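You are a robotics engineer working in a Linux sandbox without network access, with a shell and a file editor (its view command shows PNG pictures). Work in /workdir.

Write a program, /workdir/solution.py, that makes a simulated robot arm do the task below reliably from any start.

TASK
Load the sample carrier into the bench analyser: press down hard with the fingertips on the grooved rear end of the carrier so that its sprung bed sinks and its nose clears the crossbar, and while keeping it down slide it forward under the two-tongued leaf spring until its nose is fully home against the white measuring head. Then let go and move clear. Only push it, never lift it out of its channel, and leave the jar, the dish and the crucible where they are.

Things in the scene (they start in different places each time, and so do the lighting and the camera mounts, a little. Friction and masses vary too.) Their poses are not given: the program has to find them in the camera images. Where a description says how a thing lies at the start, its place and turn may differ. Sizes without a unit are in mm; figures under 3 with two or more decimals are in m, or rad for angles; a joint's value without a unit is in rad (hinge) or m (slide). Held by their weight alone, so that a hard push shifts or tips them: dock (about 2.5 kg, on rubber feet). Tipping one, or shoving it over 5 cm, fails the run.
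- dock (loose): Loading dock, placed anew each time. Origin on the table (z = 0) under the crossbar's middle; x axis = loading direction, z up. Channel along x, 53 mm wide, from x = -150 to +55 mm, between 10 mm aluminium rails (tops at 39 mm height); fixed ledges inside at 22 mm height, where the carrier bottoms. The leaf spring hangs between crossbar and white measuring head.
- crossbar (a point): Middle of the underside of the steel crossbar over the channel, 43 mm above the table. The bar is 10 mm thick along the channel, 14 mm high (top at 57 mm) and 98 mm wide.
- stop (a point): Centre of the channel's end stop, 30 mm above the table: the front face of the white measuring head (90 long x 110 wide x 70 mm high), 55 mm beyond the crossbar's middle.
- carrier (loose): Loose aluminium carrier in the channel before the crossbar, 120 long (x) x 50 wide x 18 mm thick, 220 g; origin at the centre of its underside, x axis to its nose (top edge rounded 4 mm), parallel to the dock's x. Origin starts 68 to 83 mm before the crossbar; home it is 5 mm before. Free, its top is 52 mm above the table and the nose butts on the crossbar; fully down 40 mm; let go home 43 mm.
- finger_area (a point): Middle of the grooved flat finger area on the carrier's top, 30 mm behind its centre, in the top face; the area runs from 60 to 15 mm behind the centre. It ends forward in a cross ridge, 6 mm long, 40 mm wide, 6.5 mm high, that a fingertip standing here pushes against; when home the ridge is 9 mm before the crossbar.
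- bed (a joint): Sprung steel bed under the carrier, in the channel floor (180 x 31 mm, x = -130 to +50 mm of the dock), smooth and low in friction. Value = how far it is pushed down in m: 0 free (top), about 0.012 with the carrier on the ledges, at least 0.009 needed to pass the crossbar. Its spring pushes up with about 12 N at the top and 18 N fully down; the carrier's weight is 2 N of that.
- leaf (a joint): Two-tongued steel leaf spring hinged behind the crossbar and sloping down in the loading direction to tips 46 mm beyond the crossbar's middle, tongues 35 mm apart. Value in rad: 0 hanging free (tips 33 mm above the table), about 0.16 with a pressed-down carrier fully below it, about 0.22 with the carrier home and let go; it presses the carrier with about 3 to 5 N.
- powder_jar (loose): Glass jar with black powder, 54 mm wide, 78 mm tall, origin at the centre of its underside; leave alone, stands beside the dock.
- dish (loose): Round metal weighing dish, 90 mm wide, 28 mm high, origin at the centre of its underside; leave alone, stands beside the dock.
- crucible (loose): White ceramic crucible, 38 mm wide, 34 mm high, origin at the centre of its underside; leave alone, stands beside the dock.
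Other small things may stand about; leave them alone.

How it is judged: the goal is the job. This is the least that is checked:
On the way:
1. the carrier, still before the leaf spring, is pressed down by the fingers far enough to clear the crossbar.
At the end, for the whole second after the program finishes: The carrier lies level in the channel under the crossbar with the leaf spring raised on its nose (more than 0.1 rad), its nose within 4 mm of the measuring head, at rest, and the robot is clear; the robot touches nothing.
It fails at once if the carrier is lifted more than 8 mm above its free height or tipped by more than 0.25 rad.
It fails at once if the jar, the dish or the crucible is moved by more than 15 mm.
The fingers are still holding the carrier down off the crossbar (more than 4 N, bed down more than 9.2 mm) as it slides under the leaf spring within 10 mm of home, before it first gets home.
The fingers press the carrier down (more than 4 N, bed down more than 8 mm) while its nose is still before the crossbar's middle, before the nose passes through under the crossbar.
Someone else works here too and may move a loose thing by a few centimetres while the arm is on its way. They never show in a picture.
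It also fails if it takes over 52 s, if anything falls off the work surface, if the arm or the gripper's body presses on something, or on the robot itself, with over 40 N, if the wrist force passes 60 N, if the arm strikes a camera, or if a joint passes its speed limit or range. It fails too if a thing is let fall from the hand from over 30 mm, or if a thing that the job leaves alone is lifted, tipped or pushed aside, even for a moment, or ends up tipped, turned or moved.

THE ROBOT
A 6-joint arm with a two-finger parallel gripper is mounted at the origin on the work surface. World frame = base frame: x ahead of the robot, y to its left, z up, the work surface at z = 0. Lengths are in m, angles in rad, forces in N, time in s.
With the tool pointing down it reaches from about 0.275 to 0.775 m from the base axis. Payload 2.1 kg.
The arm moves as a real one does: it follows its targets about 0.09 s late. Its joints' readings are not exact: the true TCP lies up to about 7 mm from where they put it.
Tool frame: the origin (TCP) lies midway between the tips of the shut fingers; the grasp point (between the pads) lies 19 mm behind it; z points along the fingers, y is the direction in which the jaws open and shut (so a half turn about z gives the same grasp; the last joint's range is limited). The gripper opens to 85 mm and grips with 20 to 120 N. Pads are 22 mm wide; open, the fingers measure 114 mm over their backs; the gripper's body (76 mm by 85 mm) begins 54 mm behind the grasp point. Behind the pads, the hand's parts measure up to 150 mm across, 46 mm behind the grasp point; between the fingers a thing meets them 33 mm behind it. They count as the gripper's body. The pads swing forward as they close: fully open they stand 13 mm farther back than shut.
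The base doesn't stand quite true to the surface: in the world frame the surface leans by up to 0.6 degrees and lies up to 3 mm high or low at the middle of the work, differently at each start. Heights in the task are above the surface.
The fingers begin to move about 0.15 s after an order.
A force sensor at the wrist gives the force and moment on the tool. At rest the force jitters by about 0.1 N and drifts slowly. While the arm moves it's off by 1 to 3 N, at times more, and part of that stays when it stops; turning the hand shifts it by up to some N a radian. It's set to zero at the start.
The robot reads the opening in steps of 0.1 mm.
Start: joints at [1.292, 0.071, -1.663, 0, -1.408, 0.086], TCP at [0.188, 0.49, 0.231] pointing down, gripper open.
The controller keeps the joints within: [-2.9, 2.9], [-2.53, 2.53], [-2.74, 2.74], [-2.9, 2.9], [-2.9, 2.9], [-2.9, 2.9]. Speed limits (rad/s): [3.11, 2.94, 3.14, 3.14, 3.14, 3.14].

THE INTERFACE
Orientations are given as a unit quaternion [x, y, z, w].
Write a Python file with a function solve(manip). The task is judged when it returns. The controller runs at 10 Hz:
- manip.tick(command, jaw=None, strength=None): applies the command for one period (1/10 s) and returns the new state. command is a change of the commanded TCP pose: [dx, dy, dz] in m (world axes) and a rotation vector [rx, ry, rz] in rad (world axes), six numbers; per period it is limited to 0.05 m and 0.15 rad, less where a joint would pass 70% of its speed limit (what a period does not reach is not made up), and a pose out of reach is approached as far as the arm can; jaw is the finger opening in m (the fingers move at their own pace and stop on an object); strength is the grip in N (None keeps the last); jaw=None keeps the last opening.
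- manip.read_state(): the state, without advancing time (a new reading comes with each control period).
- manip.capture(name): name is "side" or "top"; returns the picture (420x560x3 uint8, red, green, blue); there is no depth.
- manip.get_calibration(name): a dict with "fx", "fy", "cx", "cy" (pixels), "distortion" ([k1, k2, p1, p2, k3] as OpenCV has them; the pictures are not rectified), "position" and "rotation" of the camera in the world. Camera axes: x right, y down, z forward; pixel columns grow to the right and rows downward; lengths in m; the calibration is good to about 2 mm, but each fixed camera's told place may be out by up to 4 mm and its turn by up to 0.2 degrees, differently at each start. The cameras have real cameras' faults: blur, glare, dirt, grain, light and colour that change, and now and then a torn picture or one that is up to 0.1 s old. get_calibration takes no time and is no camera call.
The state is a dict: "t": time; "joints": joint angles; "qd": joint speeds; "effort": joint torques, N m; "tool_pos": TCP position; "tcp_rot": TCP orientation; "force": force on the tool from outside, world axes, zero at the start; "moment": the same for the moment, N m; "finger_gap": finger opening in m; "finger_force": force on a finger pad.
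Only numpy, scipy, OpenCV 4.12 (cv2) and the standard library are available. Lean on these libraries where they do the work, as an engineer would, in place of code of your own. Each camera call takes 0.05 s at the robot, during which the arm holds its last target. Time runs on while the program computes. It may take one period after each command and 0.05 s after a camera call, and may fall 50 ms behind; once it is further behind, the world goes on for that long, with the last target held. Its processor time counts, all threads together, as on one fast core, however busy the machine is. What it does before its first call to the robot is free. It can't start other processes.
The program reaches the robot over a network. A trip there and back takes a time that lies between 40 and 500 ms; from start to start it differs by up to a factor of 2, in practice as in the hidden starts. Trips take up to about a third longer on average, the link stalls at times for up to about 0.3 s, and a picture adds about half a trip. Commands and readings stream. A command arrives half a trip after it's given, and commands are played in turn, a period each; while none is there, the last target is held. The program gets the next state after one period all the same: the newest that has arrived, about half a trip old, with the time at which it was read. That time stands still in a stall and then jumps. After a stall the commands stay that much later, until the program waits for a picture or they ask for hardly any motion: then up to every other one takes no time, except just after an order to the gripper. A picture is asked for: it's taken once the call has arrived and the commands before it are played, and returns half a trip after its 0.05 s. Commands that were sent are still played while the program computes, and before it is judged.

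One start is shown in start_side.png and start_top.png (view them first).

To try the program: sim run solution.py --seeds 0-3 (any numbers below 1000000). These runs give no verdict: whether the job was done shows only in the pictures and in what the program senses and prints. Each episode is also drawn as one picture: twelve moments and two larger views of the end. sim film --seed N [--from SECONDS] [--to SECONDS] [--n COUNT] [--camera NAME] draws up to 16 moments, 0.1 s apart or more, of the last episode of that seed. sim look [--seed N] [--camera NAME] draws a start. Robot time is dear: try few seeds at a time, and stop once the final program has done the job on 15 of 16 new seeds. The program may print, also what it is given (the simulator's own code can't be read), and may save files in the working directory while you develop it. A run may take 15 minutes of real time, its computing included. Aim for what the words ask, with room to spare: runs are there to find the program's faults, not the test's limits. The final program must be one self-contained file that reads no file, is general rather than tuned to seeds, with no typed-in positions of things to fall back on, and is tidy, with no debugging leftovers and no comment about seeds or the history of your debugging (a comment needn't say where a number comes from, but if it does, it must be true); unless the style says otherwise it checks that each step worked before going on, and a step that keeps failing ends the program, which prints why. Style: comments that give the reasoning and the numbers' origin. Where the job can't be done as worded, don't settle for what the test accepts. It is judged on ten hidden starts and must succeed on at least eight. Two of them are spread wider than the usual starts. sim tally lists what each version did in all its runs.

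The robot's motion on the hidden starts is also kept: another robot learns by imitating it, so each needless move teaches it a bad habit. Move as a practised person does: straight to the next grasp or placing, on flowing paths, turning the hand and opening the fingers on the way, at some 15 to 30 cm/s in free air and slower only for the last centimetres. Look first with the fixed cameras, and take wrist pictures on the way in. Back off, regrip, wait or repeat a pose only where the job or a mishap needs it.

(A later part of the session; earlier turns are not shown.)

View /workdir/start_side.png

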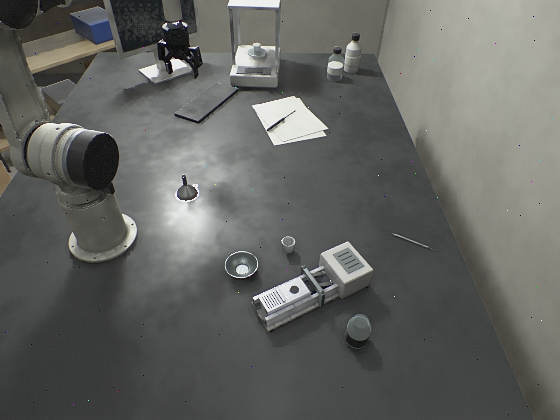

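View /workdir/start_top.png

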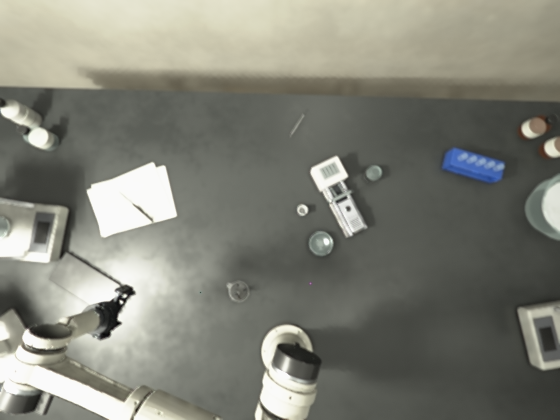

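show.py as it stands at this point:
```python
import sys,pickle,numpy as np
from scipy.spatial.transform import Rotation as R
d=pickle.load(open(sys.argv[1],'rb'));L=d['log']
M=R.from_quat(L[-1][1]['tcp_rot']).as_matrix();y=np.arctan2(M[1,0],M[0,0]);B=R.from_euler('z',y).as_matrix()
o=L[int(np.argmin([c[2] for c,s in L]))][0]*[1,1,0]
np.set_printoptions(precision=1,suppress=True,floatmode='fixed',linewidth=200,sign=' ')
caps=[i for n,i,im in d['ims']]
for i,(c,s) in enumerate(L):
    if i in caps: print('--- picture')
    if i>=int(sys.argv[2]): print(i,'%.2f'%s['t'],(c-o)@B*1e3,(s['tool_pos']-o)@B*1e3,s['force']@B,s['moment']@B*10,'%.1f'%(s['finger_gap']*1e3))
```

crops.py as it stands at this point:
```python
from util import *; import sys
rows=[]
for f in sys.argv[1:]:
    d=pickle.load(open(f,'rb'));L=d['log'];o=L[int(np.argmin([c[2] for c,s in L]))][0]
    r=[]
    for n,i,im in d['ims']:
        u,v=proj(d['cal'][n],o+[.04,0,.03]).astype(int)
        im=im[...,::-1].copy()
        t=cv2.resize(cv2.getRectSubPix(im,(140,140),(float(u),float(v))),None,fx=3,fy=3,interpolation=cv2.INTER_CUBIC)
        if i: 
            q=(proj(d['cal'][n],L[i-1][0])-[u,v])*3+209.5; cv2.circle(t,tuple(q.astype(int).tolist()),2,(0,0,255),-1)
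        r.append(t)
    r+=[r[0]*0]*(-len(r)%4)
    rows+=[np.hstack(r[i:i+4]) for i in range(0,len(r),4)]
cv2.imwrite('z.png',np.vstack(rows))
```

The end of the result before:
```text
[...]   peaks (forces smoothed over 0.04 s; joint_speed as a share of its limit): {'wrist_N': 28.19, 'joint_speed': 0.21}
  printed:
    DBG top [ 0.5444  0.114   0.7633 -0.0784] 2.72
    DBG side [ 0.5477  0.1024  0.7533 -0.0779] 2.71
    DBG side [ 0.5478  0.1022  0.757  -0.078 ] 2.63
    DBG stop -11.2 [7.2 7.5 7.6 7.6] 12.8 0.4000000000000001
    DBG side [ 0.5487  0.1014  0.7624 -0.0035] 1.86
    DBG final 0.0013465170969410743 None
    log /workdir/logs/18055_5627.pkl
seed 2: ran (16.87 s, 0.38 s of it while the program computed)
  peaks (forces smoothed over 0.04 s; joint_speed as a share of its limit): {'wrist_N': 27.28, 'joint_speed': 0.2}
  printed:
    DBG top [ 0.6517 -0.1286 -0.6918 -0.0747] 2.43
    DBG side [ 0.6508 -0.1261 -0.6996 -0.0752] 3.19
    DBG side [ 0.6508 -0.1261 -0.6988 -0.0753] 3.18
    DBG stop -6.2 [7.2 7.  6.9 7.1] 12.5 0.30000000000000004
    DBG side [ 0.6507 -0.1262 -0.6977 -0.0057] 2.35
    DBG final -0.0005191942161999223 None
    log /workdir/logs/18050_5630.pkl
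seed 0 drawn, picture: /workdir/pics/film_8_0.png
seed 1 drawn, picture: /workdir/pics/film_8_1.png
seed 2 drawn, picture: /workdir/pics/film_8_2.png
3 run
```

```bash
cd /workdir; python show.py logs/18055_5627.pkl 28; python crops.py logs/180*
```

View /workdir/z.png

```text
--- picture
--- picture
28 4.47 [  0.0   0.0  76.0] [  0.2   0.2  85.3] [-0.8  0.5 -0.0] [ 0.1  0.1  0.1] 0.0
29 4.58 [  0.0   0.0  70.0] [  0.5   0.0  84.8] [-0.4  0.3  0.2] [ 0.0  0.2  0.1] 0.0
30 4.67 [  0.0   0.0  64.0] [ 0.7 -0.2 83.1] [-0.6  0.2  0.1] [ 0.0 -0.0  0.1] 0.0
31 4.77 [  0.0   0.0  59.4] [ 0.5 -0.0 79.3] [-0.4  0.3  0.4] [ 0.1  0.1  0.0] 0.0
32 4.88 [  0.0   0.0  56.6] [  0.4   0.1  73.6] [-0.4  0.1  0.5] [ 0.1 -0.0 -0.0] 0.0
33 4.97 [  0.0   0.0  55.0] [  0.2   0.2  67.3] [-0.8  0.2  0.4] [ 0.1  0.0  0.0] 0.0
34 5.07 [  0.0   0.0  54.0] [  0.0   0.3  62.2] [-0.9  0.4  0.1] [ 0.1 -0.0  0.1] 0.0
35 5.17 [  0.0   0.0  52.3] [  0.0   0.4  58.0] [-0.7  0.4  0.2] [ 0.0  0.1  0.0] 0.0
36 5.28 [  0.0   0.0  49.6] [  0.1   0.2  56.0] [-0.3  0.2  0.2] [ 0.1  0.0  0.0] 0.0
37 5.38 [  0.0   0.0  47.1] [  0.2   0.1  54.8] [-0.7  0.4  0.0] [ 0.0  0.0  0.0] 0.0
38 5.47 [  0.0   0.0  45.2] [ 0.4 -0.0 53.8] [-0.7  0.4  0.4] [ 0.1 -0.0  0.0] 0.0
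39 5.58 [  0.0   0.0  43.6] [ 0.4 -0.0 51.5] [-0.4  0.1  0.3] [-0.0 -0.0 -0.0] 0.0
40 5.67 [  0.0   0.0  41.8] [  0.2   0.1  48.7] [-0.4  0.5  0.2] [ 0.0  0.0 -0.0] 0.0
41 5.77 [  0.0   0.0  39.6] [  0.2   0.0  47.1] [-3.3  2.0  9.7] [ 3.1  5.5  0.1] 0.0
42 5.88 [  0.0   0.0  38.2] [  0.2   0.0  45.3] [-3.8  2.3 10.4] [ 4.1  6.1  0.1] 0.0
43 5.97 [  0.0   0.0  37.4] [  0.2   0.0  43.7] [-4.4  2.8 11.2] [ 4.0  6.7  0.1] 0.0
44 6.07 [  0.0   0.0  36.9] [ 0.3 -0.1 42.0] [-4.3  1.8 12.5] [ 3.6  7.6  0.1] 0.0
45 6.17 [  0.0   0.0  36.7] [ 0.2 -0.0 40.1] [-4.3  2.3 12.9] [ 4.0  7.0  0.2] 0.0
46 6.28 [  0.0   0.0  36.5] [ 0.2 -0.0 38.8] [-4.5  2.7 13.6] [ 4.3  7.7  0.2] 0.0
47 6.38 [  0.0   0.0  36.4] [ 0.2 -0.0 38.2] [-4.8  3.1 13.8] [ 4.7  8.1  0.1] 0.0
48 6.47 [  0.0   0.0  36.2] [ 0.2 -0.0 37.9] [-4.7  2.7 13.9] [ 4.7  8.5  0.1] 0.0
49 6.58 [  0.0   0.0  36.1] [ 0.2 -0.0 37.6] [-4.8  3.0 14.2] [ 4.9  8.5  0.3] 0.0
50 6.67 [  0.0   0.0  36.0] [ 0.2 -0.0 37.5] [-4.8  2.8 14.1] [ 4.8  8.6  0.2] 0.0
51 6.78 [  0.0   0.0  35.9] [ 0.2 -0.0 37.4] [-4.8  2.8 14.3] [ 4.9  8.7  0.2] 0.0
52 6.88 [  0.0   0.0  35.7] [ 0.2 -0.0 37.3] [-4.8  2.9 14.3] [ 5.0  8.7  0.1] 0.0
53 6.97 [  0.0   0.0  35.6] [ 0.2 -0.0 37.1] [-4.8  2.8 14.6] [ 5.0  8.8  0.1] 0.0
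54 7.08 [  0.0   0.0  35.5] [ 0.2 -0.0 37.0] [-4.8  2.8 14.6] [ 5.0  8.9  0.1] 0.0
55 7.17 [  0.0   0.0  35.4] [ 0.2 -0.0 36.9] [-4.9  2.8 14.5] [ 5.0  8.9  0.2] 0.0
56 7.28 [  0.0   0.0  35.2] [ 0.2 -0.0 36.8] [-5.1  2.7 14.5] [ 5.1  8.9  0.1] 0.0
57 7.38 [  0.0   0.0  35.1] [ 0.2 -0.0 36.6] [-5.1  2.9 14.7] [ 5.0  9.0  0.1] 0.0
58 7.47 [  0.0   0.0  35.0] [ 0.2 -0.0 36.6] [-5.2  3.1 16.7] [ 5.6  9.2  0.1] 0.0
59 7.58 [  0.0   0.0  34.9] [ 0.2 -0.0 36.5] [-5.7  3.4 18.1] [  6.1  10.2   0.1] 0.0
60 7.67 [  0.0   0.0  34.7] [ 0.2 -0.0 36.5] [-6.1  3.7 19.9] [  6.8  10.9   0.2] 0.0
61 7.78 [  0.0   0.0  34.6] [ 0.2 -0.0 36.5] [-6.4  4.0 21.7] [  7.4  11.6   0.2] 0.0
62 7.88 [  1.2   0.0  36.2] [ 0.2 -0.0 36.5] [-6.8  4.3 23.5] [  7.9  12.4   0.2] 0.0
63 7.97 [  3.7   0.0  36.2] [ 0.2 -0.0 36.4] [-7.2  4.5 25.3] [  8.4  13.2   0.2] 0.0
64 8.07 [  7.5   0.0  36.2] [ 0.2 -0.1 36.4] [-7.6  4.9 27.3] [  9.1  13.9   0.2] 0.0
65 8.18 [ 12.5   0.0  36.2] [ 0.5 -0.2 36.6] [-5.5  2.1 16.2] [ 3.7  9.9  0.2] 0.0
66 8.28 [ 17.5   0.1  36.2] [ 2.0 -0.5 36.9] [-5.9  1.0 14.5] [ 1.0  9.8  0.3] 0.0
67 8.38 [ 22.5   0.1  36.2] [ 5.0 -0.6 37.0] [-5.9  0.4 14.9] [ 0.3  9.8  0.1] 0.0
68 8.47 [ 27.5   0.1  36.2] [ 9.2 -0.6 36.9] [-5.5  0.3 14.0] [ 0.2  9.9  0.1] 0.0
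69 8.57 [ 32.5   0.1  36.2] [14.2 -0.6 36.8] [-5.5  0.1 14.0] [-0.0  9.7  0.0] 0.0
70 8.68 [ 37.5   0.1  36.2] [19.2 -0.5 36.8] [-5.9  0.2 14.0] [-0.0  9.8 -0.0] 0.0
71 8.78 [ 42.5   0.1  36.2] [24.2 -0.5 36.8] [-5.4  0.2 14.1] [ 0.1  9.8  0.1] 0.0
72 8.88 [ 47.5   0.2  36.2] [29.2 -0.5 36.8] [-5.8  0.2 14.4] [ 0.0  9.7 -0.0] 0.0
73 8.97 [ 52.5   0.2  36.2] [34.2 -0.4 36.8] [-5.8  0.5 14.0] [ 0.1  9.7  0.1] 0.0
74 9.07 [ 57.5   0.2  36.2] [39.2 -0.4 36.8] [-5.8  0.1 14.0] [ 0.1  9.8 -0.1] 0.0
75 9.17 [ 62.5   0.2  36.2] [43.8 -0.4 36.8] [-5.7  0.2 14.2] [ 0.0  9.8  0.0] 0.0
76 9.27 [ 66.0   0.2  36.2] [48.8 -0.4 36.8] [-5.3  0.5 13.9] [-0.0  9.7 -0.0] 0.0
77 9.38 [ 68.1   0.2  36.2] [53.7 -0.2 36.5] [-7.8 -0.0 12.3] [-0.2 12.7  0.1] -0.0
78 9.47 [ 69.3   0.2  36.2] [58.6 -0.2 36.4] [-7.1  0.2 12.0] [  0.0  12.5   0.1] -0.0
79 9.57 [ 70.1   0.2  36.2] [62.7 -0.1 36.2] [-7.8  0.3 11.5] [-0.5 14.8 -0.1] -0.0
80 9.68 [ 70.5   0.2  36.2] [ 65.5   0.0  36.0] [-7.8 -0.0 11.0] [-0.2 14.7  0.1] -0.0
81 9.77 [ 70.8   0.2  36.2] [ 67.1   0.0  36.0] [-8.1  0.3 11.4] [  0.1  14.4   0.1] -0.0
82 9.87 [ 71.1   0.2  36.2] [68.2 -0.0 36.1] [-8.2  0.3 10.9] [  0.3  14.4   0.1] -0.0
83 9.97 [ 71.4   0.2  36.2] [68.9 -0.0 36.1] [-8.2  0.5 10.6] [  0.3  14.3   0.1] -0.0
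84 10.07 [ 71.7   0.3  36.2] [69.2 -0.0 36.2] [-8.1  0.3 10.8] [ 0.3 14.3 -0.1] -0.0
85 10.18 [ 72.0   0.3  36.2] [69.5 -0.0 36.2] [-8.0  0.4 10.9] [  0.3  14.3   0.1] -0.0
86 10.28 [ 72.3   0.3  36.2] [69.8 -0.0 36.2] [-8.1  0.2 10.6] [ 0.4 14.2 -0.0] -0.0
87 10.38 [ 72.6   0.3  36.2] [70.1 -0.1 36.2] [-7.9  0.2 10.7] [  0.3  14.2   0.1] -0.0
88 10.47 [ 72.9   0.3  36.2] [70.4 -0.1 36.2] [-7.9  0.2 10.7] [  0.3  14.3   0.1] -0.0
89 10.57 [ 73.2   0.3  36.2] [70.7 -0.1 36.2] [-7.9  0.3 10.7] [  0.1  14.2   0.0] -0.0
90 10.68 [ 73.5   0.3  36.2] [71.1 -0.1 36.2] [-7.9  0.2 10.7] [ 0.2 14.2 -0.0] -0.0
91 10.78 [ 73.8   0.3  36.2] [71.4 -0.1 36.2] [-7.9  0.2 10.7] [  0.1  14.1   0.1] -0.0
92 10.88 [ 74.1   0.3  36.2] [71.7 -0.1 36.2] [-7.7  0.2 10.7] [ 0.2 14.3 -0.0] -0.0
93 10.97 [ 74.4   0.3  36.2] [71.9 -0.1 36.2] [-7.7  0.2 10.8] [ 0.2 14.1 -0.0] -0.0
94 11.07 [ 74.7   0.3  36.2] [72.2 -0.1 36.2] [-7.7  0.2 10.7] [ 0.0 14.1 -0.0] -0.0
95 11.18 [ 75.0   0.3  36.2] [72.6 -0.1 36.2] [-7.7  0.1 10.7] [  0.2  14.0   0.0] -0.0
96 11.28 [ 75.3   0.3  36.2] [72.9 -0.1 36.2] [-7.8  0.2 10.6] [  0.1  14.0   0.0] -0.0
97 11.38 [ 75.6   0.3  36.2] [73.2 -0.1 36.2] [-7.5 -0.1 10.7] [  0.1  14.1   0.0] -0.0
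98 11.47 [ 75.9   0.3  36.2] [73.5 -0.1 36.2] [-7.9 -0.1 10.6] [ 0.1 13.9 -0.0] -0.0
99 11.57 [ 76.2   0.3  36.2] [73.8 -0.1 36.2] [-7.7 -0.1 10.6] [ 0.1 14.1 -0.0] -0.0
100 11.67 [ 76.5   0.3  36.2] [74.1 -0.1 36.2] [-8.0 -0.1 10.5] [ 0.1 14.0 -0.1] -0.0
101 11.78 [ 76.8   0.3  36.2] [74.4 -0.1 36.2] [-7.7  0.1 10.5] [  0.0  14.0   0.0] -0.0
102 11.87 [ 77.1   0.3  36.2] [74.7 -0.1 36.2] [-7.9  0.1 10.5] [  0.1  14.0   0.0] -0.0
103 11.97 [ 77.4   0.3  36.2] [75.0 -0.1 36.2] [-7.9 -0.2 10.6] [ 0.0 13.9 -0.1] -0.0
104 12.07 [ 77.7   0.3  36.2] [75.3 -0.1 36.2] [-7.8 -0.0 10.5] [ 0.1 13.9 -0.2] -0.0
105 12.18 [ 78.0   0.3  36.2] [75.6 -0.1 36.2] [-7.9  0.1 10.6] [-0.0 13.9  0.0] -0.0
106 12.28 [ 78.3   0.3  36.2] [75.9 -0.1 36.2] [-7.8  0.1 10.7] [ 0.0 13.9 -0.1] -0.0
107 12.38 [ 78.6   0.3  36.2] [76.2 -0.1 36.2] [-7.9  0.0 10.7] [ 0.1 13.8 -0.1] -0.0
108 12.47 [ 78.9   0.3  36.2] [76.5 -0.1 36.2] [-7.9  0.2 11.0] [  0.1  13.7   0.0] -0.0
109 12.57 [ 79.2   0.3  36.2] [76.8 -0.1 36.2] [-7.7  0.2 11.0] [  0.1  13.7   0.0] -0.0
110 12.68 [ 79.5   0.3  36.2] [77.1 -0.1 36.2] [-7.5  0.4 11.2] [ 0.1 13.6 -0.0] -0.0
111 12.77 [ 79.8   0.3  36.2] [77.4 -0.1 36.2] [-7.9  0.4 11.2] [  0.1  13.7   0.0] -0.0
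112 12.88 [ 80.1   0.3  36.2] [77.7 -0.1 36.2] [-7.6  0.4 10.9] [  0.0  13.7   0.1] -0.0
113 12.97 [ 80.4   0.3  36.2] [78.0 -0.1 36.2] [-7.6  0.1 10.8] [  0.1  13.7   0.1] -0.0
114 13.07 [ 80.7   0.3  36.2] [78.3 -0.1 36.2] [-7.6  0.5 10.9] [  0.1  13.8   0.1] -0.0
115 13.18 [ 81.0   0.3  36.2] [78.6 -0.1 36.2] [-7.6  0.3 10.8] [ 0.2 13.4 -0.1] -0.0
116 13.27 [ 81.3   0.3  36.2] [78.9 -0.1 36.2] [-7.2  0.4 10.7] [  0.1  13.1   0.1] -0.0
117 13.37 [ 81.6   0.3  36.2] [79.3 -0.1 36.2] [-7.0  0.2 10.9] [ 0.2 12.8 -0.0] -0.0
118 13.47 [ 81.9   0.3  36.2] [79.6 -0.1 36.2] [-7.0  0.2 10.9] [  0.3  12.5   0.1] -0.0
119 13.57 [ 82.2   0.3  36.2] [79.9 -0.1 36.2] [-6.9  0.4 10.7] [  0.3  12.4   0.1] -0.0
120 13.67 [ 82.5   0.3  36.2] [80.2 -0.1 36.3] [-6.7  0.2 10.6] [  0.2  12.4   0.0] -0.0
121 13.78 [ 82.8   0.3  36.2] [80.6 -0.1 36.3] [-6.5  0.3 10.3] [ 0.2 12.2 -0.0] -0.0
122 13.87 [ 83.1   0.3  36.2] [80.9 -0.1 36.3] [-6.3  0.4 10.3] [ 0.3 11.9 -0.0] -0.0
123 13.97 [ 83.4   0.3  36.2] [81.2 -0.1 36.3] [-6.6  0.6 10.1] [ 0.3 11.8 -0.0] -0.0
124 14.07 [ 83.7   0.3  36.2] [81.5 -0.1 36.3] [-6.3  0.5 10.4] [ 0.2 11.7 -0.0] -0.0
125 14.18 [ 84.0   0.3  36.2] [81.8 -0.1 36.3] [-6.5  0.3 10.5] [  0.1  11.8   0.1] -0.0
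126 14.28 [ 84.3   0.3  36.2] [82.1 -0.1 36.3] [-6.6  0.4 10.4] [ 0.1 12.0 -0.0] -0.0
127 14.38 [ 84.6   0.3  36.2] [82.4 -0.1 36.3] [-6.7  0.5 10.4] [  0.2  12.1   0.0] -0.0
128 14.47 [ 84.9   0.3  36.2] [82.7 -0.1 36.3] [-6.7  0.6 10.2] [  0.2  12.0   0.0] -0.0
129 14.57 [ 85.2   0.3  36.2] [83.0 -0.1 36.3] [-6.9  0.5 10.3] [ 0.2 11.9 -0.0] -0.0
130 14.68 [ 85.5   0.3  36.2] [83.3 -0.1 36.3] [-6.5  0.4 10.2] [  0.2  12.0   0.1] -0.0
131 14.78 [ 85.8   0.3  36.2] [83.6 -0.1 36.3] [-6.6  0.3 10.2] [ 0.1 11.9 -0.0] -0.0
132 14.88 [ 86.1   0.3  36.2] [83.9 -0.1 36.3] [-6.6  0.3 10.3] [  0.2  12.0   0.1] -0.0
133 14.97 [ 86.4   0.3  36.2] [84.2 -0.1 36.3] [-6.7  0.4 10.4] [ 0.0 11.9 -0.0] -0.0
134 15.07 [ 86.7   0.3  36.2] [84.3 -0.1 36.2] [-8.2 -0.3 10.9] [-1.1 15.1 -0.1] -0.0
135 15.18 [ 87.0   0.3  36.2] [84.3 -0.1 36.2] [-9.6 -0.3 11.3] [-1.0 17.2 -0.0] -0.0
136 15.27 [ 87.3   0.3  36.2] [84.4 -0.1 36.1] [-10.8  -0.2  11.6] [-1.2 19.5  0.1] -0.0
137 15.38 [ 87.6   0.3  36.2] [84.4 -0.1 36.1] [-11.6  -0.6  11.8] [-1.2 20.9  0.1] -0.0
138 15.47 [ 87.9   0.3  36.2] [84.4 -0.1 36.0] [-13.3  -0.7  12.4] [-1.4 23.7  0.0] -0.0
139 15.57 [ 84.4   0.3  37.2] [84.5 -0.1 36.0] [-14.1  -0.7  12.5] [-1.5 25.7 -0.0] -0.0
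140 15.68 [ 84.4   0.3  38.2] [84.5 -0.1 35.9] [-15.8  -0.7  13.2] [-1.7 28.6  0.0] -0.0
141 15.78 [ 84.4   0.3  42.6] [84.5 -0.1 35.9] [-16.8  -0.8  13.3] [-1.8 30.8  0.1] -0.0
142 15.87 [ 84.0   0.3  52.2] [84.4 -0.1 36.0] [-7.9 -0.6  8.1] [-1.4 13.2  0.0] -0.0
143 15.97 [ 82.5   0.3  67.0] [84.4 -0.1 37.4] [-3.9  0.4  7.5] [ 0.2  6.3 -0.1] -0.0
144 16.07 [ 79.1   0.3  84.9] [ 84.1   0.2  39.5] [-0.6 -0.1  0.0] [-0.1 -0.3  0.0] -0.0
145 16.18 [  73.5    0.3  103.3] [ 82.8   1.1  45.0] [-0.8  1.1 -0.6] [ 0.1  0.2 -0.0] 0.0
146 16.27 [  65.4    0.2  120.7] [ 82.5   1.0  57.6] [ 0.2  0.6 -0.7] [ 0.1  0.1 -0.1] 0.0
147 16.38 [  55.3    0.2  135.9] [ 81.0   0.7  74.9] [-0.5  0.2  0.1] [ 0.1 -0.0  0.0] 0.0
148 16.48 [  45.6    0.2  147.1] [ 77.0   0.5  93.5] [-0.8  0.8 -0.9] [ 0.1 -0.1  0.0] 0.0
149 16.57 [  38.6    0.1  153.7] [  71.1    0.0  112.4] [ 0.1  0.6 -0.1] [ 0.0 -0.2  0.0] 0.0
150 16.68 [  35.2    0.1  156.5] [ 62.3  -0.1 129.1] [-0.6  0.2  0.4] [-0.0  0.1 -0.0] 0.0
151 16.77 [  34.4    0.1  157.2] [ 53.3  -0.2 141.9] [-0.6  0.1  0.3] [ 0.0  0.1 -0.1] 0.0
```

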